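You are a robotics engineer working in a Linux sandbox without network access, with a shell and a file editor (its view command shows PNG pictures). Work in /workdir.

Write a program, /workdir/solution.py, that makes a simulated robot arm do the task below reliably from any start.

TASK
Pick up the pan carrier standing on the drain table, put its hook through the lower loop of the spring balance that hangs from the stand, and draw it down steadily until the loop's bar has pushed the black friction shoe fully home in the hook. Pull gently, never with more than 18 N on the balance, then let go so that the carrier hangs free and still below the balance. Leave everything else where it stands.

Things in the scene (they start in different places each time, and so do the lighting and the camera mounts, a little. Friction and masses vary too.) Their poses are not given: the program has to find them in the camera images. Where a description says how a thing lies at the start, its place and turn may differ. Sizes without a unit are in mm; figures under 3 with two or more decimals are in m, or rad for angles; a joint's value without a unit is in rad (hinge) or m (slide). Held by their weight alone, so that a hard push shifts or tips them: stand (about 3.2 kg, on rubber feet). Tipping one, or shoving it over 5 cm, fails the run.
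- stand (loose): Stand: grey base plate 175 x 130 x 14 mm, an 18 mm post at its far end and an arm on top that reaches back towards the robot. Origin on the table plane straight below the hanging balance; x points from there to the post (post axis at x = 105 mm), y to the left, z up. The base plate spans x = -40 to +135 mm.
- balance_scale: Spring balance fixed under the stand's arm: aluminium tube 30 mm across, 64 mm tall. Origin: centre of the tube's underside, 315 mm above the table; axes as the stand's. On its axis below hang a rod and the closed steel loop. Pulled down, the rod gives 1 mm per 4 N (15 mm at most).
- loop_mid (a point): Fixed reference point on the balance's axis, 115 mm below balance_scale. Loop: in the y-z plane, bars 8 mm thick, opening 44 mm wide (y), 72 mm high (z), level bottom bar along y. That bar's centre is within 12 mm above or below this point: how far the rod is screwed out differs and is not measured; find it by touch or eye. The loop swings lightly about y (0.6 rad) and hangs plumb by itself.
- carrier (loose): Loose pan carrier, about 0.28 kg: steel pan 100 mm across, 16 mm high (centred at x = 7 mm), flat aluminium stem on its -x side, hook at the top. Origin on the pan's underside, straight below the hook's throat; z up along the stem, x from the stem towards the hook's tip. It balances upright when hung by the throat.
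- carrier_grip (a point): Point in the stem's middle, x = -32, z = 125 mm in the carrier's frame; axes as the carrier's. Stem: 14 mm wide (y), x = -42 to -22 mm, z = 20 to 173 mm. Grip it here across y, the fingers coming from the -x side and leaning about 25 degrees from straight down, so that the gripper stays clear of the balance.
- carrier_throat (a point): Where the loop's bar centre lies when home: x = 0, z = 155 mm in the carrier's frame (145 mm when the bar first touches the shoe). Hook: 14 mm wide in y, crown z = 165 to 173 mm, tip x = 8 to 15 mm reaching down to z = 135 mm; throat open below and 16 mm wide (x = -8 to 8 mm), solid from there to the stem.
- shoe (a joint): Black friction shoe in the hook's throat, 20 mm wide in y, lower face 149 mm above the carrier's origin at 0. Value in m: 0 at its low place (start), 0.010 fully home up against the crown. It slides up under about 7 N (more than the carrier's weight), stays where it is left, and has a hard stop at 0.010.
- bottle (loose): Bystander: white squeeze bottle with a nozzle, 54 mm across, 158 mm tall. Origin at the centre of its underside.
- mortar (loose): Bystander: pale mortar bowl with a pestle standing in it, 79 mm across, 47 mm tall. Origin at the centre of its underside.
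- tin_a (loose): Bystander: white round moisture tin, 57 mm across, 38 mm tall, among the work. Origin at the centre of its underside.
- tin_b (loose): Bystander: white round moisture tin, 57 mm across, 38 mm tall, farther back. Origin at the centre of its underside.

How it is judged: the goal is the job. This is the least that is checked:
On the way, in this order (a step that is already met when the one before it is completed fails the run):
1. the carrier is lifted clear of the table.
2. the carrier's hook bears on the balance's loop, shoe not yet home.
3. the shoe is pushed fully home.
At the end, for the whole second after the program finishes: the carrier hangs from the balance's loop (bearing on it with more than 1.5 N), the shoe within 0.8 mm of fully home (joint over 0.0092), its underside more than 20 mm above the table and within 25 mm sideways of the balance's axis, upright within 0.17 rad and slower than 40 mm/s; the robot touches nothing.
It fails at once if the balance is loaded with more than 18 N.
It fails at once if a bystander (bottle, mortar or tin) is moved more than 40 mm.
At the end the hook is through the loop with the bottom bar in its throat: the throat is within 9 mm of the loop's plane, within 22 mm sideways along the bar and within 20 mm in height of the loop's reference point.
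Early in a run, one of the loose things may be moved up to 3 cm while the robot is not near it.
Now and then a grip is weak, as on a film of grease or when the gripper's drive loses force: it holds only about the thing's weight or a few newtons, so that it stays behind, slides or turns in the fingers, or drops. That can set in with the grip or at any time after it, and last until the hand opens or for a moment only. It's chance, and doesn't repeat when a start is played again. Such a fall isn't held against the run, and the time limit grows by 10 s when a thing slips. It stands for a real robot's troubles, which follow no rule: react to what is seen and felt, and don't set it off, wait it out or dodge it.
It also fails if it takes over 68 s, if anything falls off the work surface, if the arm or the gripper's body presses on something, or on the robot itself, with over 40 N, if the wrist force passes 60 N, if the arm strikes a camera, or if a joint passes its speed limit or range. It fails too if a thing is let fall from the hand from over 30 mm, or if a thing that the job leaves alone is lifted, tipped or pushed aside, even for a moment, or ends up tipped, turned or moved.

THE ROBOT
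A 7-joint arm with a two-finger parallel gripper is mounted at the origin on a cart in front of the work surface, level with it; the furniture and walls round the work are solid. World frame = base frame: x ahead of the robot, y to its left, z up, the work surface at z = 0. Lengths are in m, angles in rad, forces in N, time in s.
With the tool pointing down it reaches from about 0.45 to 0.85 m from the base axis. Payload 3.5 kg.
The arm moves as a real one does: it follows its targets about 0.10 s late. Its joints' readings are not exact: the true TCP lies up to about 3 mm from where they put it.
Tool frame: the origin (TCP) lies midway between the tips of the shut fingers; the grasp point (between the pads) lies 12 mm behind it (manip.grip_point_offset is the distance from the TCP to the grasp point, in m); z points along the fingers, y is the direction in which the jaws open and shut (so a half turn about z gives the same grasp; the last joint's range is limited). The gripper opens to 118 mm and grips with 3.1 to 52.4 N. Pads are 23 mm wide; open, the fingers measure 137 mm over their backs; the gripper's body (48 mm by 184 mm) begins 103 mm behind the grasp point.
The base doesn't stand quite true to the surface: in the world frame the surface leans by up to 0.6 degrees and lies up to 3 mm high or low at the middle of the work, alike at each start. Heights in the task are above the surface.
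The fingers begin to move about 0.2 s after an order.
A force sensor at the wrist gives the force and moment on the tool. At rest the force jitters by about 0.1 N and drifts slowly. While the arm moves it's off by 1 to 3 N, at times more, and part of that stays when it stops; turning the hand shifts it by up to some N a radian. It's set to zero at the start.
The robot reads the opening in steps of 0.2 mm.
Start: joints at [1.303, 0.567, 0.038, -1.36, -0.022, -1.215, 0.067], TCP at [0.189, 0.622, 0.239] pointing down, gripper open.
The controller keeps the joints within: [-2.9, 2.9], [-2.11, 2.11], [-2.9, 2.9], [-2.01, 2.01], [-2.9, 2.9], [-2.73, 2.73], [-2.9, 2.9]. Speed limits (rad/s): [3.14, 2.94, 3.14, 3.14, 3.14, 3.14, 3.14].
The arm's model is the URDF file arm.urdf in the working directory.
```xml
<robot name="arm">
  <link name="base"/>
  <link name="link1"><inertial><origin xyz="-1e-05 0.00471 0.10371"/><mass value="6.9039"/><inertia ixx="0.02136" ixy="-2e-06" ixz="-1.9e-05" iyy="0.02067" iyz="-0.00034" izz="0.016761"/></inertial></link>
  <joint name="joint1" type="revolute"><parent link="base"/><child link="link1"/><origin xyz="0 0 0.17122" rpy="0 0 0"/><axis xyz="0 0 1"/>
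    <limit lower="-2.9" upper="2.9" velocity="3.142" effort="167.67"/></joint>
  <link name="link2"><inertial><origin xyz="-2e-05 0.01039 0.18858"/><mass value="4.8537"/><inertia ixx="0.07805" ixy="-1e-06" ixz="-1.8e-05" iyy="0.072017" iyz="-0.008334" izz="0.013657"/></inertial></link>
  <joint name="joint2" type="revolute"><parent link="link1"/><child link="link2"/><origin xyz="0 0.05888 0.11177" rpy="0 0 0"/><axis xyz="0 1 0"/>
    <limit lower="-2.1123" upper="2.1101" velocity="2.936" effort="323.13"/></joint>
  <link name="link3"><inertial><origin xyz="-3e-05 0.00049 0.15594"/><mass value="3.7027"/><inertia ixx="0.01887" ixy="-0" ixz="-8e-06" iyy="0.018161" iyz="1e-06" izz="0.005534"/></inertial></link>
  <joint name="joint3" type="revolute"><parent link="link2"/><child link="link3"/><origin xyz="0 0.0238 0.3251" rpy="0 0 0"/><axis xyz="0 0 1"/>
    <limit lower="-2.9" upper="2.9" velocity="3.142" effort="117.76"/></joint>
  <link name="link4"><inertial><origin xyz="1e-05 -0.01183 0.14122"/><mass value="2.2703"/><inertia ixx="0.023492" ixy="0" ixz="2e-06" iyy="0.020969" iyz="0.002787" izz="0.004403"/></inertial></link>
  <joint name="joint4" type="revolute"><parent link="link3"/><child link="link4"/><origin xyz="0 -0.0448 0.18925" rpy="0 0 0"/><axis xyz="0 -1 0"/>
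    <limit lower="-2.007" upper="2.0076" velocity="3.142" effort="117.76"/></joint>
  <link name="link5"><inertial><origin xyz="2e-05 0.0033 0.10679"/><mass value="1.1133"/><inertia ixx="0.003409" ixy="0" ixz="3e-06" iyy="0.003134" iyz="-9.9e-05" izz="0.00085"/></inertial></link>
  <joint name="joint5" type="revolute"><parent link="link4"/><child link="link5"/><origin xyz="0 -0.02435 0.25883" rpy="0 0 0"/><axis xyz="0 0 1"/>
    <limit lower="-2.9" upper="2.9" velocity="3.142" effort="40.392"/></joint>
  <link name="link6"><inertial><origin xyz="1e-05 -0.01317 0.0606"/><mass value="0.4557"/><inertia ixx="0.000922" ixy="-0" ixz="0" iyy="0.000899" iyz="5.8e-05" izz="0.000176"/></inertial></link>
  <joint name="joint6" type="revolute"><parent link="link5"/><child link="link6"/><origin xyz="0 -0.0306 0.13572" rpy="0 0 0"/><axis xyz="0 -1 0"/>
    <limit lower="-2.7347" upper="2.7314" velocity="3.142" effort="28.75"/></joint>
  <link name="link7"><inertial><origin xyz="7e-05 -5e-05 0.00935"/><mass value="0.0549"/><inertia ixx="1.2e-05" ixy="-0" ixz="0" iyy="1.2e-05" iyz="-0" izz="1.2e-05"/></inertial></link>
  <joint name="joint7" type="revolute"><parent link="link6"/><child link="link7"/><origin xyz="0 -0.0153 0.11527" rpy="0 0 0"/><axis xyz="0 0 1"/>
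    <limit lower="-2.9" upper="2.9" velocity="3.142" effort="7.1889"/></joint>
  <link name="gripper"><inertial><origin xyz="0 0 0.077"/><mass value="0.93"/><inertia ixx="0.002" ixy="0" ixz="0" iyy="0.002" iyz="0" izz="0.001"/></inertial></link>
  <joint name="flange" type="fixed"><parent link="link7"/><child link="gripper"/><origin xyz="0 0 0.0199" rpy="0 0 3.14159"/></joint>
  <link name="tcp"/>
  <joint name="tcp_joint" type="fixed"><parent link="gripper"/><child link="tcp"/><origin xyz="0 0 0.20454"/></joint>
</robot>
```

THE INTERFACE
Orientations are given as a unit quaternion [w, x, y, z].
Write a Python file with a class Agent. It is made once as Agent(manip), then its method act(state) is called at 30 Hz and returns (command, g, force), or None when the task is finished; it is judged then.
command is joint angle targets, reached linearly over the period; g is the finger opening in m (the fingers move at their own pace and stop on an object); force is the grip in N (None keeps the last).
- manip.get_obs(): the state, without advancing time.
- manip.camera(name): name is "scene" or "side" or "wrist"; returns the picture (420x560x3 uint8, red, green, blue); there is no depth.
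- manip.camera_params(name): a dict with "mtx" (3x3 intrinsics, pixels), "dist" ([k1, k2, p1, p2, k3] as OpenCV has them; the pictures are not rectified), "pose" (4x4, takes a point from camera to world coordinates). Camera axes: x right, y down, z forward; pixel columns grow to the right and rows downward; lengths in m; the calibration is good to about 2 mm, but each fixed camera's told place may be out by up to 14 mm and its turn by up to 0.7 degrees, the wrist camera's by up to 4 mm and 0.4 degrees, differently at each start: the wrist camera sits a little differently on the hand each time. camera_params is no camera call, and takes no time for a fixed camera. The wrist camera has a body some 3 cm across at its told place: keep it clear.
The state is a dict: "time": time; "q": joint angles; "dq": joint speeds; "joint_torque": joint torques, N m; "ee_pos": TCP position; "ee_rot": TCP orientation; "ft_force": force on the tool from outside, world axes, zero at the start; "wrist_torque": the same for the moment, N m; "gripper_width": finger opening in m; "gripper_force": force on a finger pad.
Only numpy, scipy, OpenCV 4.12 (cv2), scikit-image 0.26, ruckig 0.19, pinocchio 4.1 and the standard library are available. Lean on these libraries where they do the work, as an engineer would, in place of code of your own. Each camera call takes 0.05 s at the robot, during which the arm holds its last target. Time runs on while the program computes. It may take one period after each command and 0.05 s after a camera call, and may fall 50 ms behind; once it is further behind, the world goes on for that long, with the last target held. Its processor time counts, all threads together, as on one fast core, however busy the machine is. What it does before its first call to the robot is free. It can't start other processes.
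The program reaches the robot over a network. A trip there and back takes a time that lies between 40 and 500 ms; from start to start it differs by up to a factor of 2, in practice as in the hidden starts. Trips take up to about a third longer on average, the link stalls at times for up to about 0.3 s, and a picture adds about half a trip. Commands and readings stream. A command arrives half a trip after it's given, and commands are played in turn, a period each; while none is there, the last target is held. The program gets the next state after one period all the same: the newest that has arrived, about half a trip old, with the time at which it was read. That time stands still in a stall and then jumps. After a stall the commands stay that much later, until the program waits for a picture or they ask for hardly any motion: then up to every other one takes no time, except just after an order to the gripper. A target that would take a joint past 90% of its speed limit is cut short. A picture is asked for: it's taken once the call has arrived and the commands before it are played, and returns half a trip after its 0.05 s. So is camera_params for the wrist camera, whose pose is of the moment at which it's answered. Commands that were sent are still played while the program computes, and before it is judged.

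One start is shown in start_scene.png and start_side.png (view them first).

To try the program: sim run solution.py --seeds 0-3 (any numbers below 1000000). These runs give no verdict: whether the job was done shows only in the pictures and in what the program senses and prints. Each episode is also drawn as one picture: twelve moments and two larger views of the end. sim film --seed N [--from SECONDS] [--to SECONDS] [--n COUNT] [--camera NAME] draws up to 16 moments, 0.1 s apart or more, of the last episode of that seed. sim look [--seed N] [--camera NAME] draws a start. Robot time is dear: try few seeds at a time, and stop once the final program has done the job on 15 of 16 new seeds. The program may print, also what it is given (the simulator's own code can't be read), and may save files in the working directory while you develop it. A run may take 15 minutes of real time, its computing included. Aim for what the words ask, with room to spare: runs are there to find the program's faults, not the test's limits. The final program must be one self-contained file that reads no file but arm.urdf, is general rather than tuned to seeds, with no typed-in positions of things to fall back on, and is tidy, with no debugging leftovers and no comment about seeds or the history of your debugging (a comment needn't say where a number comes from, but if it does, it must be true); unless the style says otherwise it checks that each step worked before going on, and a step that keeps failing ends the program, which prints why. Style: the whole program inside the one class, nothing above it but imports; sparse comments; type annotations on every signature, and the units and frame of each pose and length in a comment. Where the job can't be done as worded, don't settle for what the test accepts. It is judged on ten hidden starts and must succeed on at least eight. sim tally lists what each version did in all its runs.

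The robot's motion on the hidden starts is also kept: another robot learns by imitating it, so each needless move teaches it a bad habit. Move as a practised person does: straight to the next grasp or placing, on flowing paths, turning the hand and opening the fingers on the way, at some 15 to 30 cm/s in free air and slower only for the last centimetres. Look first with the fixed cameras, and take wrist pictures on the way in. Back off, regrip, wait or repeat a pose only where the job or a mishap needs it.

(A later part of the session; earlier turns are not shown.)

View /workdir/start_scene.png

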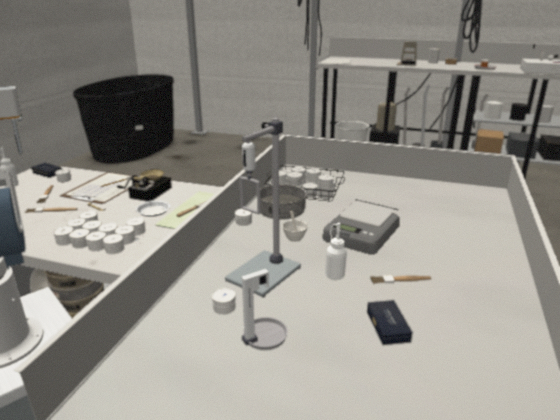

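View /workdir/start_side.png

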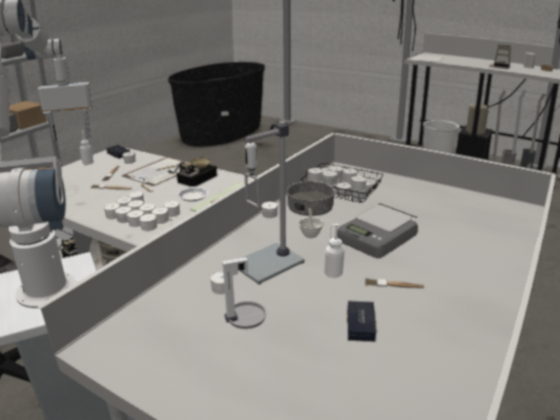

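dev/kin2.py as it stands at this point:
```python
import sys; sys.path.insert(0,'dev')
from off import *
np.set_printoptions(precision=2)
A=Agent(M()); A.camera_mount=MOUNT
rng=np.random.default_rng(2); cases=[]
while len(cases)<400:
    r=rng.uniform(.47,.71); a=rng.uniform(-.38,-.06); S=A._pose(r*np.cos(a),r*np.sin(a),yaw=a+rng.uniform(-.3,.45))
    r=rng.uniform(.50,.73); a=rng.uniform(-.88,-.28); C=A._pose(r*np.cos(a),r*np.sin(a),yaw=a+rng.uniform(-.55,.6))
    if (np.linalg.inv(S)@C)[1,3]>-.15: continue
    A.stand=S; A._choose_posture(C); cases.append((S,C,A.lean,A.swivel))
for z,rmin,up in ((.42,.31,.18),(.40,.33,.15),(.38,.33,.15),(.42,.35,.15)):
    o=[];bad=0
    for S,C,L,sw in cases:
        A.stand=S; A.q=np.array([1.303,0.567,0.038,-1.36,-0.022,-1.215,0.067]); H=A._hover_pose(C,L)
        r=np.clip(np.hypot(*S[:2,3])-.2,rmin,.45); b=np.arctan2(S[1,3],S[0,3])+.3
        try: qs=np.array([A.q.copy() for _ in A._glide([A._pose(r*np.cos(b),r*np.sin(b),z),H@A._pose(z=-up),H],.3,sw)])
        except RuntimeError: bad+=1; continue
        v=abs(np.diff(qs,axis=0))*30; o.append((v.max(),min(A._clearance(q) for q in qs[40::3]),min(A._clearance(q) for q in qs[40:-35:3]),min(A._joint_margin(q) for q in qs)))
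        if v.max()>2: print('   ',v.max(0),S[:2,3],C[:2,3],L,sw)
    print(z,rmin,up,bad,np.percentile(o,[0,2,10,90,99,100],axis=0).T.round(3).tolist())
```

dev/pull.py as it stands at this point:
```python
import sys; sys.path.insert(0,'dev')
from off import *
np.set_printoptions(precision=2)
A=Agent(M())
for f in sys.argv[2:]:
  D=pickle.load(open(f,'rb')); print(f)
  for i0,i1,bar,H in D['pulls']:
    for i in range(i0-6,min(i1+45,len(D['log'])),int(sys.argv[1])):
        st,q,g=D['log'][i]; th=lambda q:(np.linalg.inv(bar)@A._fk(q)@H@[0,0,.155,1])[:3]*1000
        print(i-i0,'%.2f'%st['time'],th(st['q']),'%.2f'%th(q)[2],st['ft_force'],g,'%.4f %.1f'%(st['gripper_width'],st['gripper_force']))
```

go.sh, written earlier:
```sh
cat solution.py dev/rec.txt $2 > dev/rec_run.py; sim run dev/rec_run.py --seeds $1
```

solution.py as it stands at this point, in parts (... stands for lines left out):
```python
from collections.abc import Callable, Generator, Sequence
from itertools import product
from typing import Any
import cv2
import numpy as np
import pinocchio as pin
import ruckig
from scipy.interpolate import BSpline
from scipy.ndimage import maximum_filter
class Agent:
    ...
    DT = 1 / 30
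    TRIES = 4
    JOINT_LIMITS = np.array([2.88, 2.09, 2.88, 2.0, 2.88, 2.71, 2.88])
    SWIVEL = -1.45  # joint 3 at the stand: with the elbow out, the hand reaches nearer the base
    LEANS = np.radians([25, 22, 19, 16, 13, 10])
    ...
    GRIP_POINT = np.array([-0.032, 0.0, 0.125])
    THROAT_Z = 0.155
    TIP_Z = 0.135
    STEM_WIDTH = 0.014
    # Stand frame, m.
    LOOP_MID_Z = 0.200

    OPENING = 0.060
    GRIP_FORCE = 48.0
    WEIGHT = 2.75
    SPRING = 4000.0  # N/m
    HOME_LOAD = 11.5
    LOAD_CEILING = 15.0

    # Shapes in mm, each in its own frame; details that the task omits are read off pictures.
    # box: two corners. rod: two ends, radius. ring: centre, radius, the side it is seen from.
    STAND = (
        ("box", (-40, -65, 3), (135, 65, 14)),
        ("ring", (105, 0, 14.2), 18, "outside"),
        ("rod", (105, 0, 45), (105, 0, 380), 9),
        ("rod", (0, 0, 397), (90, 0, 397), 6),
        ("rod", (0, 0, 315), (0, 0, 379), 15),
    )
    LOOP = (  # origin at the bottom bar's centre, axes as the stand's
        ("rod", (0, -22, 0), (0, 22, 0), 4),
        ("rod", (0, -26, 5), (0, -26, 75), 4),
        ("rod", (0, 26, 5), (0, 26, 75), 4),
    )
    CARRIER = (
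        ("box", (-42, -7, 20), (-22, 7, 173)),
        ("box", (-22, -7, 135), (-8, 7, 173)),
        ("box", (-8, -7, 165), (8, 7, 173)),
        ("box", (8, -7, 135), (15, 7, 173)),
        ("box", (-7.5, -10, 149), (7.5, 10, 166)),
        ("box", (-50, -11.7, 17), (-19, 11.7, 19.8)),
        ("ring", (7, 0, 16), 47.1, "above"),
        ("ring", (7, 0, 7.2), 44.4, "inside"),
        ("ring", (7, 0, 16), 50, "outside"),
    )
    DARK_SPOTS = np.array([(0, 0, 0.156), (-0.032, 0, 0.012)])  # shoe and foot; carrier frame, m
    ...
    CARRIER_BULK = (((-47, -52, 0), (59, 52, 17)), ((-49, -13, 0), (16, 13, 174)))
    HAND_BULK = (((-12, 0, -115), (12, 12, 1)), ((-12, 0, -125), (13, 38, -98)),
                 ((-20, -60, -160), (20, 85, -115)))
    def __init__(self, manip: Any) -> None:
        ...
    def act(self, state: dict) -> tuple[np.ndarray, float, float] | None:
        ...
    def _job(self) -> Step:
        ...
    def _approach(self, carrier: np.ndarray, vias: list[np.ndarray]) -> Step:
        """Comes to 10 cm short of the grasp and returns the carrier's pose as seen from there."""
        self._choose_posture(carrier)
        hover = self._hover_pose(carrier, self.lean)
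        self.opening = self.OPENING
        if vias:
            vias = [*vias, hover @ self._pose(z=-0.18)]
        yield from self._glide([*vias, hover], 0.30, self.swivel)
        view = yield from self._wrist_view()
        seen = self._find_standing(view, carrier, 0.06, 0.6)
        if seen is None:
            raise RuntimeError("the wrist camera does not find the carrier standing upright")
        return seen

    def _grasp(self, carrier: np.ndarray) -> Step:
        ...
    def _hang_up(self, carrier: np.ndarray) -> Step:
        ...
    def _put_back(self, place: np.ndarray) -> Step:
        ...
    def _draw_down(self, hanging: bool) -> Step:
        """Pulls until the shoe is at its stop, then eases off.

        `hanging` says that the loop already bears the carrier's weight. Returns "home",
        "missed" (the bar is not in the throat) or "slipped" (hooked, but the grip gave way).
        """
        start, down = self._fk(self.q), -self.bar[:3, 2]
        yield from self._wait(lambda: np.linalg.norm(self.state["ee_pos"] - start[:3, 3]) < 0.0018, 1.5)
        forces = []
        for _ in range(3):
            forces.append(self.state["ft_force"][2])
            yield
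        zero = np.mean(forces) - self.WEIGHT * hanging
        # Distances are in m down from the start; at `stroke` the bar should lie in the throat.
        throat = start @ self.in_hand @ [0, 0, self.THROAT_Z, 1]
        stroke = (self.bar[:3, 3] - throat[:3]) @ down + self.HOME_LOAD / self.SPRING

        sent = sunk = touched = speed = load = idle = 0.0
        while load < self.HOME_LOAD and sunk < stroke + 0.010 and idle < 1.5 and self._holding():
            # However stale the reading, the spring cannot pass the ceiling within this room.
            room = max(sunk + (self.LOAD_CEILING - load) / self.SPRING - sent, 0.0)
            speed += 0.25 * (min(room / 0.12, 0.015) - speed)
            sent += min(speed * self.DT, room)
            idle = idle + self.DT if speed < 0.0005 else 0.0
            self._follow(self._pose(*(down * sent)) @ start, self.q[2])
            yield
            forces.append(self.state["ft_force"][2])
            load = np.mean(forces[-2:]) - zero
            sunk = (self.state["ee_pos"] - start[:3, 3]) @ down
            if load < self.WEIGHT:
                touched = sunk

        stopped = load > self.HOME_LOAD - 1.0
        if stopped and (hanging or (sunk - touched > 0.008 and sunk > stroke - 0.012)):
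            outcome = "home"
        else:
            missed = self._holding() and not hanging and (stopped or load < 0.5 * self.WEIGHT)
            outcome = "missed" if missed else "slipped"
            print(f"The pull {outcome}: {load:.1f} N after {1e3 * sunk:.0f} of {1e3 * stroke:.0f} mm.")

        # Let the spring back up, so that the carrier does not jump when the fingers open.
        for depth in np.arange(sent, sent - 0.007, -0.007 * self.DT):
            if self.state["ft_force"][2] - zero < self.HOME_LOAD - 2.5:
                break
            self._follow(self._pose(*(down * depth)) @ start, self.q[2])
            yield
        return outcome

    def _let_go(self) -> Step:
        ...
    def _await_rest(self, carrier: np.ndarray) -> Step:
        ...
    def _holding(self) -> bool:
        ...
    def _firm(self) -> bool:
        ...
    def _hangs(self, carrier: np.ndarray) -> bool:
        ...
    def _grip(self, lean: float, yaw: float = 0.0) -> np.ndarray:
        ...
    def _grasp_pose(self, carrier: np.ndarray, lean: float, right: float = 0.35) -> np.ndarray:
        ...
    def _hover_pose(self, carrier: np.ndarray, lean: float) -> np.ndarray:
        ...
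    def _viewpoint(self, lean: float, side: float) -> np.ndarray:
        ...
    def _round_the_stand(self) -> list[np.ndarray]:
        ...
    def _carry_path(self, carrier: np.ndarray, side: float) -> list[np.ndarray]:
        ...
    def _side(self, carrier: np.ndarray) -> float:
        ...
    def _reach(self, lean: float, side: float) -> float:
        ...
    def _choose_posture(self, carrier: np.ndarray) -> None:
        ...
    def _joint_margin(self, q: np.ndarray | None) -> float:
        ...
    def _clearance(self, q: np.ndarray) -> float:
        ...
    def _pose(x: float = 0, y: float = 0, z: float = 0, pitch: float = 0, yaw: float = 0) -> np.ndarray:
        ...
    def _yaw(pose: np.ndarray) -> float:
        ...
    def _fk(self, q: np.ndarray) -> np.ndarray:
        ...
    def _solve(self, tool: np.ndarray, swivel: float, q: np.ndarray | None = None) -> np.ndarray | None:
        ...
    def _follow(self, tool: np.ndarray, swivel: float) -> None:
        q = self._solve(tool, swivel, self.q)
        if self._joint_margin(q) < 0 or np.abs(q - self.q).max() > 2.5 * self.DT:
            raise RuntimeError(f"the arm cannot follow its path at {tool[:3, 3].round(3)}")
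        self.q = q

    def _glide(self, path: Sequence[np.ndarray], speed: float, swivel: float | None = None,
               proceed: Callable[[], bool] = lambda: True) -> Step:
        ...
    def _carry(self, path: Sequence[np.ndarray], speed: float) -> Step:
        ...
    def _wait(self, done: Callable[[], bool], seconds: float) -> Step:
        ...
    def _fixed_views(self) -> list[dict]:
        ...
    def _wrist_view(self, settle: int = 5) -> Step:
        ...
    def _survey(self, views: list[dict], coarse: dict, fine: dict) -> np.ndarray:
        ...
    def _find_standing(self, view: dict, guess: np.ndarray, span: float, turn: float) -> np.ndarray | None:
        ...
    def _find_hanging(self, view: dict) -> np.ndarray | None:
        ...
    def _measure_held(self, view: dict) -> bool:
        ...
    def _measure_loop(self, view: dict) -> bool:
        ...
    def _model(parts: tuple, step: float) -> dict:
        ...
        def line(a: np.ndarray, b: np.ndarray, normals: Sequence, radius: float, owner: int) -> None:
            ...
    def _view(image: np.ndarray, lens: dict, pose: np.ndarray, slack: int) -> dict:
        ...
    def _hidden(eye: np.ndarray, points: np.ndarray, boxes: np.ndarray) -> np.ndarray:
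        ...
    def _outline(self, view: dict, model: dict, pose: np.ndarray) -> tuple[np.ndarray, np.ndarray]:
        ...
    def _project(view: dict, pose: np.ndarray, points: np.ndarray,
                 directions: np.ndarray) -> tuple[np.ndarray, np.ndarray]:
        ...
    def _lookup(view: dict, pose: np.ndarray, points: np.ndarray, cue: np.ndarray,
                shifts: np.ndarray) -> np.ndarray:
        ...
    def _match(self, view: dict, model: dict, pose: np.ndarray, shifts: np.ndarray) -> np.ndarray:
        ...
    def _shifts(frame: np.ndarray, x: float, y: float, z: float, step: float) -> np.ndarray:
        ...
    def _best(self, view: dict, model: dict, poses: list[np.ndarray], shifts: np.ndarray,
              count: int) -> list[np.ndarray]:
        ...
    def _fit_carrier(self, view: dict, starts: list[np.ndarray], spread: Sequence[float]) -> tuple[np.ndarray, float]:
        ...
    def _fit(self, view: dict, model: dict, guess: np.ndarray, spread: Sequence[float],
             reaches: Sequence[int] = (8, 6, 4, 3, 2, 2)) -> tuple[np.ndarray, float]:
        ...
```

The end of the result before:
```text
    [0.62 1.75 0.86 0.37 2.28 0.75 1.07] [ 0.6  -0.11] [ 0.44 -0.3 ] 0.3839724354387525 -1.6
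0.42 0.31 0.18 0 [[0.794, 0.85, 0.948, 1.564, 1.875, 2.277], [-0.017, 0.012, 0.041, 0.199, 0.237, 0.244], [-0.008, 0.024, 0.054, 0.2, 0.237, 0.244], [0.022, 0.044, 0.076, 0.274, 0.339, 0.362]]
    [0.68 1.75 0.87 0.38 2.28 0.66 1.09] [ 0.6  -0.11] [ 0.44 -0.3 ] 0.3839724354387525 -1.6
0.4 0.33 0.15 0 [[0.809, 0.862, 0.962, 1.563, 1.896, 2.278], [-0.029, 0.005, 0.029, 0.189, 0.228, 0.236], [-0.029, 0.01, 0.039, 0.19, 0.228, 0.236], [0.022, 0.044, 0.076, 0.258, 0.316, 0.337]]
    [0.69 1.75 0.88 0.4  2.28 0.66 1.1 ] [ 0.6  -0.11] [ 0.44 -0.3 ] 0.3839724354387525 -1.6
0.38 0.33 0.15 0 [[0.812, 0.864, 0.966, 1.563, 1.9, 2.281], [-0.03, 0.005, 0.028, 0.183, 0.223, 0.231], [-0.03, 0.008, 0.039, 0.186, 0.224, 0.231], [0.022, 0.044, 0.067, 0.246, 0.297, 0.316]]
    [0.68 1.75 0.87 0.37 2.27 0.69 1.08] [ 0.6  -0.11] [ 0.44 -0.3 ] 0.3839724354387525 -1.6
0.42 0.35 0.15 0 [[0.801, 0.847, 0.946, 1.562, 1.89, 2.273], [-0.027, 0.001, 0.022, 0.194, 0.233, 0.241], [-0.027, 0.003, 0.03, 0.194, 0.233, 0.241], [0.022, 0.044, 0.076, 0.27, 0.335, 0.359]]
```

```bash
cd /workdir; sed -i 's/hover @ self._pose(z=-0.18)/hover @ self._pose(z=-0.22)/; s/> 2.5 \* self.DT/> 2.6 * self.DT/' solution.py; sed -i 's/for z,rmin,up in .*/for z,rmin,up in ((.42,.31,.22),):/' dev/kin2.py; OMP_NUM_THREADS=1 python dev/kin2.py
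sed "s/s.n >= 32/s.n >= 0/; s/s.k > 14/s.k > 30/" dev/slip_b.txt > dev/slip_d.txt
cat > dev/slip_e.txt <<'E'

_Rec = Agent
class Agent(_Rec):
    done = False
    def _measure_loop(s, v):
        r = _Rec._measure_loop(s, v)
        if r and not s.done: s.done = True; s.bar = s.bar @ s._pose(x=.014); print('EMULATED miss')
        return r
E
bash dev/go.sh 8 dev/slip_a.txt; bash dev/go.sh 11 dev/slip_d.txt; bash dev/go.sh 12 dev/slip_e.txt
```

```text
    [0.57 1.75 0.84 0.38 2.27 0.84 1.07] [ 0.6  -0.11] [ 0.44 -0.3 ] 0.3839724354387525 -1.6
0.42 0.31 0.22 0 [[0.775, 0.831, 0.92, 1.542, 1.876, 2.271], [-0.015, 0.014, 0.047, 0.206, 0.241, 0.25], [0.002, 0.032, 0.063, 0.208, 0.241, 0.25], [0.022, 0.044, 0.076, 0.274, 0.34, 0.364]]
seed 8: ran (35.1 s, 1.48 s of it while the program computed)
  peaks (forces smoothed over 0.04 s; joint_speed as a share of its limit): {'wrist_N': 10.32, 'joint_speed': 0.34}
  printed:
    posture 10.0 -1.0 stand [ 0.536 -0.112] carrier [ 0.602 -0.299] -0.57
    6.1 carrier [ 616.1 -282.2   -1.1] [ 0.001 -0.004 -0.692] q=0.78 
    posture 10.0 -1.0 stand [ 0.536 -0.112] carrier [ 0.616 -0.282] -0.69
    EMULATED 8.1667
    10.6 carrier [ 492.7 -221.5  129.6] [-0.007 -0.002 -0.077] q=0.30 
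    10.6 carrier [ 451.4 -217.4  124.5] [ 0.006  0.317 -0.076] q=0.77 
    The carrier has slipped in the fingers: setting it down.
    15.4 carrier [ 613.6 -281.5   -5.4] [ 0.001 -0.008 -0.473] q=0.83 
    posture 10.0 -1.0 stand [ 0.536 -0.112] carrier [ 0.614 -0.281] -0.47
    16.9 carrier [ 611.7 -280.7   -1.6] [ 0.002 -0.005 -0.471] q=0.88 
    posture 10.0 -1.0 stand [ 0.536 -0.112] carrier [ 0.612 -0.281] -0.47
    21.6 carrier [ 492.9 -220.6  131. ] [ 0.002  0.001 -0.072] q=0.81 
    21.6 carrier [ 492.8 -220.6  131.1] [ 0.002  0.001 -0.072] q=0.82 
    21.6 stand [ 532.  -101.8   -2.3] [ 0.001  0.    -0.074] q=0.95 
    32.9 carrier [ 529.7 -102.2   52. ] [ 0.003  0.011 -0.082] q=0.88 throat-bar [-0.7 -1.5 -1.9]
    33.2 carrier [ 529.4 -102.1   52.2] [ 0.002  0.012 -0.082] q=0.87 throat-bar [-0.7 -1.4 -1.7]
    33.6 carrier [ 530.4 -102.3   52. ] [ 0.002  0.007 -0.082] q=0.87 throat-bar [-0.4 -1.4 -1.9]
    Done: the carrier hangs from the loop with its shoe home.
    data/r_1799218353437.pkl
seed 8 drawn, picture: /workdir/pics/film_28_8.png
1 run
seed 11: ran (30.38 s, 1.43 s of it while the program computed)
  peaks (forces smoothed over 0.04 s; joint_speed as a share of its limit): {'wrist_N': 10.79, 'joint_speed': 0.53}
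  printed:
    posture 22.0 -1.4 stand [ 0.659 -0.12 ] carrier [ 0.516 -0.219] -0.58
    5.6 carrier [ 532.4 -241.3   -2. ] [ 0.006  0.    -0.806] q=0.74 
    posture 25.0 -1.4 stand [ 0.659 -0.12 ] carrier [ 0.532 -0.241] -0.81
    EMULATED 7.8
    The carrier has left the fingers.
    11.5 carrier [ 527.9 -240.9   -2.6] [ 0.008  0.    -0.543] q=0.89 
    posture 25.0 -1.4 stand [ 0.659 -0.12 ] carrier [ 0.528 -0.241] -0.54
    13.3 carrier [ 527.8 -243.1   -1.9] [ 0.008 -0.001 -0.55 ] q=0.80 
    posture 25.0 -1.4 stand [ 0.659 -0.12 ] carrier [ 0.528 -0.243] -0.55
    17.3 carrier [ 602.4 -218.3  102.4] [ 0.003  0.001 -0.219] q=0.81 
    17.3 carrier [ 602.  -218.2  102.7] [ 0.003  0.001 -0.22 ] q=0.82 
    17.3 stand [ 673.2 -121.2   -2.1] [ 0.001 -0.001 -0.209] q=0.86 
    28.1 carrier [ 672.  -119.9   32.6] [ 0.012  0.006 -0.215] q=0.86 throat-bar [-0.2 -0.7 -1.8]
    28.5 carrier [ 669.5 -119.6   32.6] [ 0.011  0.017 -0.215] q=0.86 throat-bar [-1.  -0.7 -1.8]
    28.9 carrier [ 670.8 -119.9   32.4] [ 0.011  0.011 -0.215] q=0.86 throat-bar [-0.5 -0.6 -1.9]
    Done: the carrier hangs from the loop with its shoe home.
    data/r_1799218387025.pkl
seed 11 drawn, picture: /workdir/pics/film_29_11.png
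1 run
seed 12: ran (47.66 s, 2.08 s of it while the program computed)
  peaks (forces smoothed over 0.04 s; joint_speed as a share of its limit): {'wrist_N': 9.65, 'joint_speed': 0.47}
  printed:
    posture 25.0 -1.4 stand [ 0.653 -0.034] carrier [ 0.444 -0.358] -0.49
    6.0 carrier [ 467.9 -350.3    1.2] [-0.002 -0.002 -0.575] q=0.79 
    posture 25.0 -1.4 stand [ 0.653 -0.034] carrier [ 0.468 -0.35 ] -0.57
    11.0 carrier [ 615.  -144.6  102.4] [-0.004  0.002 -0.028] q=0.47 
    11.0 carrier [ 606.3 -144.1   98.6] [-0.002  0.066 -0.025] q=0.83 
    The carrier has slipped in the fingers: setting it down.
    16.0 carrier [ 467.3 -350.6    1. ] [-0.002 -0.002 -0.586] q=0.84 
    posture 25.0 -1.4 stand [ 0.653 -0.034] carrier [ 0.467 -0.351] -0.59
    20.8 carrier [ 615.8 -143.9  101.7] [-0.001  0.001 -0.02 ] q=0.83 
    20.8 carrier [ 615.8 -143.9  101.5] [-0.001  0.002 -0.02 ] q=0.83 
    20.8 stand [660.6 -37.7  -2. ] [-0.003 -0.002 -0.022] q=0.79 
    EMULATED miss
    The pull slipped: 10.0 N after 10 of 31 mm.
    29.6 carrier [664.1 -38.7  55.9] [-0.001  0.075 -0.032] q=0.81 throat-bar [ 1.5 -1.9 18.8]
    29.6 carrier [683.4 -40.   22.8] [-0.002  0.    -0.022] q=0.50 throat-bar [  9.2  -2.3 -13.8]
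    29.6 carrier [666.1 -38.8  54.6] [ 0.001  0.104 -0.027] q=0.83 throat-bar [ 8.  -2.1 17.1]
    posture 25.0 -1.4 stand [ 0.661 -0.038] carrier [ 0.666 -0.039] -0.03
    34.1 carrier [ 620.5 -145.7   99.8] [-0.002 -0.002 -0.018] q=0.56 throat-bar [ -51.6 -109.6   62.8]
    34.1 carrier [ 616.3 -145.8  100. ] [-0.003  0.03  -0.024] q=0.82 throat-bar [ -50.7 -109.7   63. ]
    34.1 stand [661.  -37.4  -2.1] [-0.004 -0.004 -0.023] q=0.84 throat-bar [-13.9   0.2 -38.7]
    45.3 carrier [658.1 -38.8  34.3] [-0.     0.014 -0.03 ] q=0.83 throat-bar [ 0.2 -2.2 -2.7]
    45.7 carrier [656.8 -38.8  34.4] [-0.001  0.02  -0.029] q=0.83 throat-bar [-0.3 -2.1 -2.6]
    46.1 carrier [658.  -38.8  34.4] [-0.001  0.016 -0.03 ] q=0.84 throat-bar [ 0.2 -2.2 -2.6]
    Done: the carrier hangs from the loop with its shoe home.
    data/r_1799218417455.pkl
seed 12 drawn, picture: /workdir/pics/film_30_12.png
1 run
```

```bash
cd /workdir; python dev/pull.py 4 data/r_1799218417455.pkl | head -40; sim film --seed 12 --from 8 --to 31 --n 16 --camera side
```

```text
data/r_1799218417455.pkl
-6 22.85 [-6.25  1.82 40.11] 28.66 [ 2.46 -0.51 -1.82] 0.0 0.0137 48.0
-2 23.00 [-0.46 -0.07 33.23] 28.00 [ 2.11 -1.12 -2.25] 0.0 0.0137 48.0
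2 23.10 [ 0.78  0.1  29.72] 28.00 [ 1.27 -0.89 -2.35] 0.0 0.0137 48.0
6 23.26 [ 1.54  0.72 28.74] 27.88 [ 1.62 -0.91 -2.44] 0.0 0.0137 48.0
10 23.38 [ 1.56  0.87 28.71] 26.65 [ 1.5  -0.98 -2.32] 0.0 0.0137 48.0
14 23.52 [ 1.41  0.84 28.64] 25.20 [ 1.72 -1.05 -2.32] 0.0 0.0137 48.0
18 23.64 [ 0.68  0.32 27.76] 24.33 [ 1.7  -0.78 -2.66] 0.0 0.0137 48.0
22 23.79 [ 0.33 -0.03 25.64] 23.26 [ 2.03 -0.8  -2.66] 0.0 0.0137 48.0
26 23.93 [ 0.06  0.19 24.42] 21.67 [ 1.97 -0.52 -2.5 ] 0.0 0.0137 48.0
30 24.06 [ 0.07  0.14 23.56] 20.32 [ 1.87 -0.57 -2.68] 0.0 0.0137 48.0
34 24.20 [ 0.07  0.02 21.95] 19.16 [ 1.56 -0.49 -2.37] 0.0 0.0137 48.0
38 24.32 [ 0.05 -0.08 20.63] 17.82 [ 1.48 -0.74 -1.33] 0.0 0.0137 48.0
42 24.45 [ 0.29 -0.33 20.14] 17.04 [ 1.78 -0.43  0.36] 0.0 0.0137 48.0
46 24.60 [ 0.43 -0.22 19.13] 16.82 [ 1.61 -0.51  4.01] 0.0 0.0137 48.0
50 24.71 [ 0.46 -0.32 18.39] 16.79 [ 1.72 -0.23  6.8 ] 0.0 0.0137 48.0
54 24.84 [ 0.56 -0.36 18.21] 16.79 [1.7  0.02 7.47] 0.0 0.0137 48.0
58 24.98 [ 0.58 -0.32 18.17] 16.79 [1.69 0.09 7.5 ] 0.0 0.0137 48.0
62 25.13 [ 0.58 -0.36 18.18] 16.79 [1.83 0.05 7.43] 0.0 0.0137 48.0
66 25.26 [ 0.57 -0.35 18.2 ] 16.79 [ 1.74 -0.01  7.48] 0.0 0.0137 48.0
70 25.40 [ 0.57 -0.36 18.16] 16.79 [1.67 0.06 7.33] 0.0 0.0137 48.0
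74 25.52 [ 0.56 -0.34 18.16] 16.79 [1.7  0.01 7.37] 0.0 0.0137 48.0
78 25.66 [ 0.57 -0.35 18.17] 16.79 [1.75 0.03 7.45] 0.0 0.0137 48.0
82 25.79 [ 0.58 -0.34 18.17] 16.79 [1.72 0.13 7.41] 0.0 0.0137 48.0
86 25.93 [ 0.56 -0.36 18.18] 16.79 [1.71 0.03 7.4 ] 0.0 0.0137 48.0
90 26.06 [ 0.57 -0.34 18.16] 16.79 [1.66 0.1  7.41] 0.0 0.0137 48.0
94 26.19 [ 0.56 -0.34 18.16] 16.79 [1.79 0.03 7.36] 0.0 0.0137 48.0
98 26.33 [ 0.58 -0.34 18.19] 17.26 [1.71 0.03 7.5 ] 0.0 0.0137 48.0
102 26.47 [ 0.58 -0.31 18.17] 18.19 [ 1.74 -0.08  7.43] 0.0 0.0137 48.0
106 26.59 [ 0.56 -0.35 18.18] 19.13 [1.78 0.   7.43] 0.0 0.0137 48.0
110 26.73 [ 0.59 -0.34 18.19] 20.06 [ 1.7  -0.03  7.46] 0.0 0.0137 48.0
114 26.86 [ 0.57 -0.37 18.18] 20.99 [ 1.67 -0.09  7.41] 0.0 0.0137 48.0
118 26.99 [ 0.57 -0.41 18.18] 21.93 [1.8  0.22 7.38] 0.0 0.0137 48.0
122 27.12 [ 0.05 -0.77 18.01] 22.86 [1.85 0.96 7.34] 0.0 0.0137 48.0
126 27.26 [-0.45 -1.1  18.68] 23.33 [2.09 0.87 5.19] 0.06 0.0137 48.0
130 27.40 [-1.68 -1.92 19.72] 23.33 [2.02 0.07 1.07] 0.06 0.0137 48.0
134 27.52 [-2.33 -2.37 21.25] 23.33 [ 1.08 -0.87 -2.32] 0.06 0.0137 48.0
138 27.67 [-0.91 -1.6  22.91] 23.33 [ 1.32 -0.56  0.4 ] 0.06 0.0216 0.0
142 27.79 [-0.34 -1.28 23.66] 23.54 [ 1.29 -0.68  0.47] 0.06 0.0483 0.0
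146 27.92 [-0.38 -1.37 23.78] 26.09 [ 1.27 -0.79  0.54] 0.06 0.0592 0.0
picture: /workdir/pics/part_0_12.png
```

```bash
cd /workdir; python - <<'E'
s=open('solution.py').read()
i=s.index("        sent = sunk = touched"); j=s.index("        # Let the spring")
s=s[:i]+'''        sent = sunk = touched = moved = speed = load = idle = 0.0
        while load < self.HOME_LOAD and sunk < stroke + 0.010 and idle < 2.0 and self._holding():
            # However stale the reading, the spring cannot pass the ceiling within this room.
            # Joints that have stuck short of the stop get a little more to break away.
            ceiling = self.LOAD_CEILING + (2.0 if idle > 0.8 and load < self.STOP_LOAD else 0.0)
            room = max(sunk + (ceiling - load) / self.SPRING - sent, 0.0)
            speed += 0.25 * (min(room / 0.12, 0.015) - speed)
            sent += min(speed * self.DT, room)
            self._follow(self._pose(*(down * sent)) @ start, self.q[2])
            yield
            forces.append(self.state["ft_force"][2])
            load = np.mean(forces[-2:]) - zero
            sunk = (self.state["ee_pos"] - start[:3, 3]) @ down
            moved, idle = (sunk, 0.0) if sunk > moved + 0.0003 else (moved, idle + self.DT)
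            if load < self.WEIGHT:
                touched = sunk

        stopped = load >= self.HOME_LOAD or (load > self.STOP_LOAD and idle >= 2.0)
        in_throat = hanging or (sunk - touched > 0.008 and sunk > stroke - 0.012)
        if stopped and in_throat:
            outcome = "home"
        else:
            outcome = "slipped" if in_throat or not self._holding() else "missed"
            print(f"The pull {outcome}: {load:.1f} N after {1e3 * sunk:.0f} of {1e3 * stroke:.0f} mm.")

'''+s[j:]
s=s.replace('''    HOME_LOAD = 11.5
''','''    STOP_LOAD = 9.5  # more than the sliding shoe can resist
    HOME_LOAD = 11.5  # the pull ends here
''').replace("- zero < self.HOME_LOAD - 2.5:","- zero < self.STOP_LOAD - 0.5:")
open('solution.py','w').write(s)
E
bash dev/go.sh 12 dev/slip_e.txt; mv data/r_* data/old; bash dev/go.sh 13-18 | grep -v "carrier \[.*q=.\... $"; OMP_NUM_THREADS=1 python dev/replay.py data/r_*
```

View /workdir/pics/a.png

```text
seed 12: stopped at 68.00 s: out of time (68.0 s, 2.01 s of it while the program computed)
  peaks (forces smoothed over 0.04 s; joint_speed as a share of its limit): {'wrist_N': 21.3, 'joint_speed': 0.47}
  printed:
    posture 25.0 -1.4 stand [ 0.653 -0.034] carrier [ 0.444 -0.358] -0.49
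    6.0 carrier [ 467.8 -350.2    1.5] [-0.001 -0.002 -0.575] q=0.78 
    posture 25.0 -1.4 stand [ 0.653 -0.034] carrier [ 0.468 -0.35 ] -0.58
    11.0 carrier [ 614.9 -144.2  101.1] [-0.001  0.001 -0.027] q=0.83 
    11.0 carrier [ 614.8 -144.2  101.1] [-0.001  0.002 -0.028] q=0.83 
    11.0 stand [660.4 -37.8  -1.8] [-0.003 -0.001 -0.022] q=0.82 
    EMULATED miss
    The pull missed: 9.9 N after 10 of 31 mm.
    20.9 carrier [ 622.7 -146.4  100.1] [-0.004 -0.    -0.022] q=0.83 throat-bar [ -49.  -109.9   63.1]
    20.9 carrier [ 622.6 -146.4  100.1] [-0.004 -0.    -0.022] q=0.83 throat-bar [ -49.  -109.9   63.1]
    20.9 stand [660.8 -37.7  -2.1] [-0.004 -0.002 -0.022] q=0.80 throat-bar [-13.7  -0.1 -38.8]
    The pull slipped: 7.8 N after 41 of 31 mm.
    31.2 carrier [658.7 -37.7  34.5] [-0.001  0.011 -0.026] q=0.85 throat-bar [  0.1  -0.7 -12.2]
    31.2 carrier [671.2 -38.5   6.2] [ 0.001 -0.004 -0.027] q=0.64 throat-bar [ 10.2  -1.4 -40.5]
    31.2 carrier [659.2 -37.7  33.9] [-0.     0.012 -0.026] q=0.85 throat-bar [  0.7  -0.8 -12.8]
    posture 25.0 -1.4 stand [ 0.661 -0.038] carrier [ 0.659 -0.038] -0.03
    35.8 carrier [ 620.5 -145.9   99.1] [-0.003 -0.001 -0.022] q=0.78 throat-bar [ -37.4 -109.6   52.1]
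    35.8 carrier [ 619.3 -145.8  100.5] [-0.005  0.011 -0.02 ] q=0.81 throat-bar [ -36.7 -109.3   53.4]
    35.8 stand [661.1 -37.4  -2.6] [-0.004 -0.003 -0.023] q=0.76 throat-bar [  0.2   0.3 -49.3]
    The pull missed: 1.0 N after 41 of 31 mm.
    47.0 carrier [ 622.3 -145.5   98.5] [-0.003 -0.001 -0.028] q=0.80 throat-bar [ -35.5 -109.6   51.5]
    47.0 carrier [ 621.2 -145.4   99.8] [-0.005  0.016 -0.025] q=0.83 throat-bar [ -34.  -109.3   52.8]
    47.0 stand [660.8 -36.7  -2.5] [-0.004 -0.004 -0.03 ] q=0.81 throat-bar [ -0.2   0.7 -49.1]
    The pull missed: 1.1 N after 41 of 31 mm.
    57.8 carrier [ 619.  -145.3   97.9] [-0.006 -0.001 -0.035] q=0.73 throat-bar [ -37.7 -109.7   50.8]
    57.8 carrier [ 617.7 -145.1   99.9] [-0.008  0.038 -0.029] q=0.80 throat-bar [ -33.  -109.3   52.7]
    57.8 stand [660.7 -35.6  -2.4] [-0.005 -0.005 -0.036] q=0.80 throat-bar [ -0.2   1.3 -49.1]
    The pull missed: 11.4 N after 33 of 31 mm.
seed 12 drawn, picture: /workdir/pics/film_31_12.png
1 run
seed 13: ran (22.77 s, 1.11 s of it while the program computed)
  peaks (forces smoothed over 0.04 s; joint_speed as a share of its limit): {'wrist_N': 8.55, 'joint_speed': 0.42}
  printed:
    posture 25.0 -1.4 stand [ 0.601 -0.178] carrier [ 0.503 -0.397] -0.77
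    posture 25.0 -1.4 stand [ 0.601 -0.178] carrier [ 0.506 -0.391] -0.82
    10.0 stand [ 620.3 -195.1   -1.6] [ 0.002  0.001 -0.234] q=0.85 
    20.7 carrier [ 617.4 -195.    34.1] [ 0.004  0.015 -0.243] q=0.84 throat-bar [-0.8 -1.2 -2.3]
    21.0 carrier [ 617.6 -194.9   34.3] [ 0.004  0.014 -0.242] q=0.85 throat-bar [-0.7 -1.1 -2.2]
    21.3 carrier [ 619.6 -195.4   34.4] [ 0.005  0.005 -0.242] q=0.84 throat-bar [-0.1 -1.1 -2. ]
    Done: the carrier hangs from the loop with its shoe home.
    data/r_1799218575965.pkl
seed 14: ran (37.48 s, 3.34 s of it while the program computed)
  peaks (forces smoothed over 0.04 s; joint_speed as a share of its limit): {'wrist_N': 9.75, 'joint_speed': 0.38}
  printed:
    posture 25.0 -1.4 stand [ 0.603 -0.129] carrier [ 0.495 -0.37 ] -0.27
    posture 25.0 -1.4 stand [ 0.603 -0.129] carrier [ 0.497 -0.38 ] -0.23
    10.6 stand [ 591.5 -137.2   -2.2] [-0.001 -0.     0.235] q=0.88 
    The pull slipped: 7.0 N after 41 of 31 mm.
    22.8 carrier [ 599.2 -135.9   44.9] [-0.005 -0.065  0.235] q=0.85 throat-bar [-2.1 -0.8 -2.2]
    28.7 carrier [ 594.3 -136.6   44.1] [-0.    -0.039  0.228] q=0.83 throat-bar [-3.  -1.1 -2.7]
    29.0 carrier [ 597.  -136.    44.7] [-0.    -0.051  0.227] q=0.83 throat-bar [-2.1 -1.1 -2.3]
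    29.4 carrier [ 578.3 -140.5   44.1] [-0.001  0.036  0.229] q=0.80 throat-bar [-7.8 -1.1 -2.7]
    29.8 carrier [ 601.3 -135.    44.6] [-0.    -0.071  0.227] q=0.84 throat-bar [-0.7 -1.1 -2.5]
    30.1 carrier [ 587.3 -138.3   44.3] [-0.    -0.005  0.229] q=0.82 throat-bar [-4.9 -1.1 -2.4]
    30.5 carrier [ 586.7 -138.4   44. ] [-0.    -0.003  0.229] q=0.82 throat-bar [-5.2 -1.1 -2.7]
    30.8 carrier [ 600.2 -135.2   44.6] [-0.    -0.065  0.227] q=0.84 throat-bar [-1.  -1.1 -2.4]
    31.2 carrier [ 580.6 -139.9   44.1] [-0.     0.026  0.229] q=0.81 throat-bar [-7.  -1.1 -2.7]
    31.6 carrier [ 595.6 -136.3   44.4] [-0.    -0.045  0.228] q=0.83 throat-bar [-2.5 -1.1 -2.5]
    31.9 carrier [ 590.9 -137.4   44.1] [-0.    -0.021  0.228] q=0.81 throat-bar [-3.7 -1.1 -2.7]
    32.3 carrier [ 583.9 -139.1   44.1] [-0.     0.009  0.229] q=0.81 throat-bar [-6.2 -1.1 -2.6]
    32.7 carrier [ 599.1 -135.5   44.4] [-0.    -0.06   0.227] q=0.83 throat-bar [-1.3 -1.1 -2.6]
    33.0 carrier [ 583.9 -139.1   44.1] [-0.     0.01   0.229] q=0.81 throat-bar [-6.1 -1.1 -2.6]
    33.4 carrier [ 592.5 -137.1   44.1] [-0.    -0.03   0.228] q=0.84 throat-bar [-3.4 -1.1 -2.7]
    33.7 carrier [ 593.8 -136.8   44.2] [-0.    -0.035  0.228] q=0.82 throat-bar [-2.9 -1.1 -2.6]
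    34.1 carrier [ 584.2 -139.    44.1] [-0.     0.009  0.229] q=0.81 throat-bar [-5.9 -1.1 -2.6]
    34.5 carrier [ 597.5 -135.9   44.4] [-0.    -0.053  0.228] q=0.84 throat-bar [-1.8 -1.1 -2.6]
    34.9 carrier [ 585.7 -138.7   44. ] [-0.     0.002  0.229] q=0.80 throat-bar [-5.4 -1.1 -2.7]
    35.2 carrier [ 591.6 -137.3   44.2] [-0.    -0.027  0.228] q=0.84 throat-bar [-3.9 -1.1 -2.6]
    35.6 carrier [ 593.6 -136.7   44.2] [-0.    -0.035  0.229] q=0.84 throat-bar [-3.  -1.1 -2.6]
    36.0 carrier [ 585.2 -138.8   44. ] [-0.     0.004  0.229] q=0.81 throat-bar [-5.6 -1.1 -2.8]
    Stopped: the carrier keeps swinging
    data/r_1799218576070.pkl
seed 15: ran (24.64 s, 1.17 s of it while the program computed)
  peaks (forces smoothed over 0.04 s; joint_speed as a share of its limit): {'wrist_N': 9.57, 'joint_speed': 0.36}
  printed:
    posture 25.0 -1.4 stand [ 0.601 -0.139] carrier [ 0.601 -0.344] -0.52
    posture 25.0 -1.4 stand [ 0.601 -0.139] carrier [ 0.589 -0.365] -0.63
    10.8 stand [ 604.7 -143.5   -0.8] [-0.003 -0.003 -0.276] q=0.81 
    22.3 carrier [ 601.5 -141.5   45.5] [ 0.005  0.024 -0.269] q=0.79 throat-bar [ 0.7 -1.8 -1.7]
    22.7 carrier [ 602.9 -142.2   45.5] [ 0.003  0.018 -0.27 ] q=0.80 throat-bar [ 1.3 -1.8 -1.7]
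    23.1 carrier [ 600.8 -141.9   45.6] [ 0.002  0.026 -0.27 ] q=0.79 throat-bar [ 0.5 -1.8 -1.6]
    Done: the carrier hangs from the loop with its shoe home.
    data/r_1799218575966.pkl
seed 16: ran (21.04 s, 1.12 s of it while the program computed)
  peaks (forces smoothed over 0.04 s; joint_speed as a share of its limit): {'wrist_N': 9.51, 'joint_speed': 0.45}
  printed:
    posture 25.0 -1.4 stand [ 0.594 -0.131] carrier [ 0.498 -0.303] -0.36
    posture 25.0 -1.4 stand [ 0.594 -0.131] carrier [ 0.493 -0.278] -0.34
    9.5 stand [ 594.2 -132.7    0.5] [ 0.002 -0.001 -0.235] q=0.86 
    19.0 carrier [ 591.2 -132.8   55.8] [ 0.006  0.018 -0.242] q=0.81 throat-bar [ 0.2 -2.   6.8]
    19.3 carrier [ 591.8 -133.1   55.7] [ 0.005  0.016 -0.242] q=0.81 throat-bar [ 0.5 -2.1  6.6]
    19.6 carrier [ 592.6 -133.6   55.5] [ 0.003  0.013 -0.243] q=0.81 throat-bar [ 0.9 -2.1  6.5]
    Done: the carrier hangs from the loop with its shoe home.
    data/r_1799218576197.pkl
seed 17: ran (23.89 s, 1.05 s of it while the program computed)
  peaks (forces smoothed over 0.04 s; joint_speed as a share of its limit): {'wrist_N': 10.38, 'joint_speed': 0.44}
  printed:
    posture 25.0 -1.4 stand [ 0.564 -0.203] carrier [ 0.434 -0.389] -0.53
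    posture 25.0 -1.4 stand [ 0.564 -0.203] carrier [ 0.432 -0.391] -0.55
    10.3 stand [ 584.2 -190.5   -0.8] [ 0.002 -0.001 -0.247] q=0.82 
    21.6 carrier [ 580.8 -190.4   39.1] [ 0.005  0.023 -0.253] q=0.82 throat-bar [ 0.6 -1.4 -2. ]
    22.0 carrier [ 580.  -190.2   38.4] [ 0.006  0.029 -0.253] q=0.83 throat-bar [ 0.7 -1.5 -2.7]
    22.4 carrier [ 580.  -190.2   39. ] [ 0.005  0.026 -0.253] q=0.82 throat-bar [ 0.1 -1.4 -2.1]
    Done: the carrier hangs from the loop with its shoe home.
    data/r_1799218598885.pkl
seed 18: ran (23.8 s, 1.06 s of it while the program computed)
  peaks (forces smoothed over 0.04 s; joint_speed as a share of its limit): {'wrist_N': 9.93, 'joint_speed': 0.41}
  printed:
    posture 25.0 -1.4 stand [ 0.593 -0.069] carrier [ 0.485 -0.391] -0.54
    posture 25.0 -1.4 stand [ 0.593 -0.069] carrier [ 0.481 -0.397] -0.6
    10.8 stand [609.7 -76.9  -0.5] [-0.001 -0.001 -0.27 ] q=0.88 
    21.6 carrier [606.4 -78.   45.8] [ 0.005  0.015 -0.273] q=0.81 throat-bar [-0.2 -2.6 -2.2]
    22.0 carrier [607.3 -78.2  45.8] [ 0.004  0.013 -0.274] q=0.81 throat-bar [ 0.3 -2.5 -2.2]
    22.3 carrier [608.2 -78.4  46. ] [ 0.004  0.009 -0.274] q=0.81 throat-bar [ 0.6 -2.5 -2. ]
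    Done: the carrier hangs from the loop with its shoe home.
    data/r_1799218599880.pkl
seed 13 drawn, picture: /workdir/pics/film_37_13.png
seed 14 drawn, picture: /workdir/pics/film_37_14.png
seed 15 drawn, picture: /workdir/pics/film_37_15.png
seed 16 drawn, picture: /workdir/pics/film_37_16.png
seed 17 drawn, picture: /workdir/pics/film_37_17.png
seed 18 drawn, picture: /workdir/pics/film_37_18.png
6 run
575965.pkl [0.81, 0.8, 0.81] (True, True) [0.8, 0.8, 0.75, 0.81, 0.77] [0.84, 0.82] slip [ 1.   1.8 -0.2] rpy [-0.001  0.002 -0.011] t 0.20
     bar [ -0.1   0.6 193.1] touch err -1.3 plateau 7.0 max 11.6 travel 12.4 release 2.4 end [-0.4 -1.2 -1.8] [0.84, 0.84, 0.84]
575966.pkl [0.77, 0.78, 0.77] (True, True) [0.68, 0.68, 0.68, 0.68, 0.62] [0.81, 0.73] slip [ 0.6 -3.  -1.2] rpy [0.004 0.002 0.009] t 0.21
     bar [ -0.    0.8 203.6] touch err -0.2 plateau 7.3 max 13.1 travel 13.0 release 1.9 end [ 0.8 -1.7 -1.8] [0.79, 0.78, 0.78]
576070.pkl [0.73, 0.72, 0.74] (True, True) [0.82, 0.81, 0.72, 0.75, 0.62] [0.87, 0.72] slip [ 0.8  0.4 -0.4] rpy [-0.004  0.002 -0.005] t 0.21
     bar [ -0.1   0.6 204.1] touch err 6.3 plateau 5.3 max 8.7 travel 27.6 release 8.8 end [-5.7 -1.1 -2.7] [0.81, 0.8, 0.64]
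576197.pkl [0.79, 0.79, 0.79] (True, True) [0.76, 0.73, 0.78, 0.72, 0.72] [0.87, 0.63] slip [ 0.8 -0.6 -0.4] rpy [-0.002  0.002 -0.004] t 0.20
     bar [ -0.1   0.8 203.8] touch err 8.2 plateau 7.3 max 12.9 travel 12.9 release 2.4 end [ 0.9 -2.1  6.4] [0.79, 0.81, 0.75]
598885.pkl [0.82, 0.83, 0.82] (True, True) [0.79, 0.8, 0.8, 0.79, 0.76] [0.85, 0.87] slip [ 0.9 -0.1  0.3] rpy [0.    0.001 0.   ] t 0.20
     bar [ -0.    0.2 197.3] touch err -1.2 plateau 7.4 max 13.1 travel 12.9 release 3.3 end [ 0.3 -1.3 -2.2] [0.8, 0.81, 0.82]
599880.pkl [0.83, 0.83, 0.84] (True, True) [0.53, 0.81, 0.76, 0.75, 0.74] [0.9, 0.67] slip [-5.3  0.8 -3.8] rpy [ 0.001  0.046 -0.007] t 0.20
     bar [ -0.   -0.6 203.8] touch err -0.8 plateau 7.3 max 13.4 travel 13.0 release 3.6 end [ 0.7 -2.5 -2.1] [0.81, 0.8, 0.79]
```

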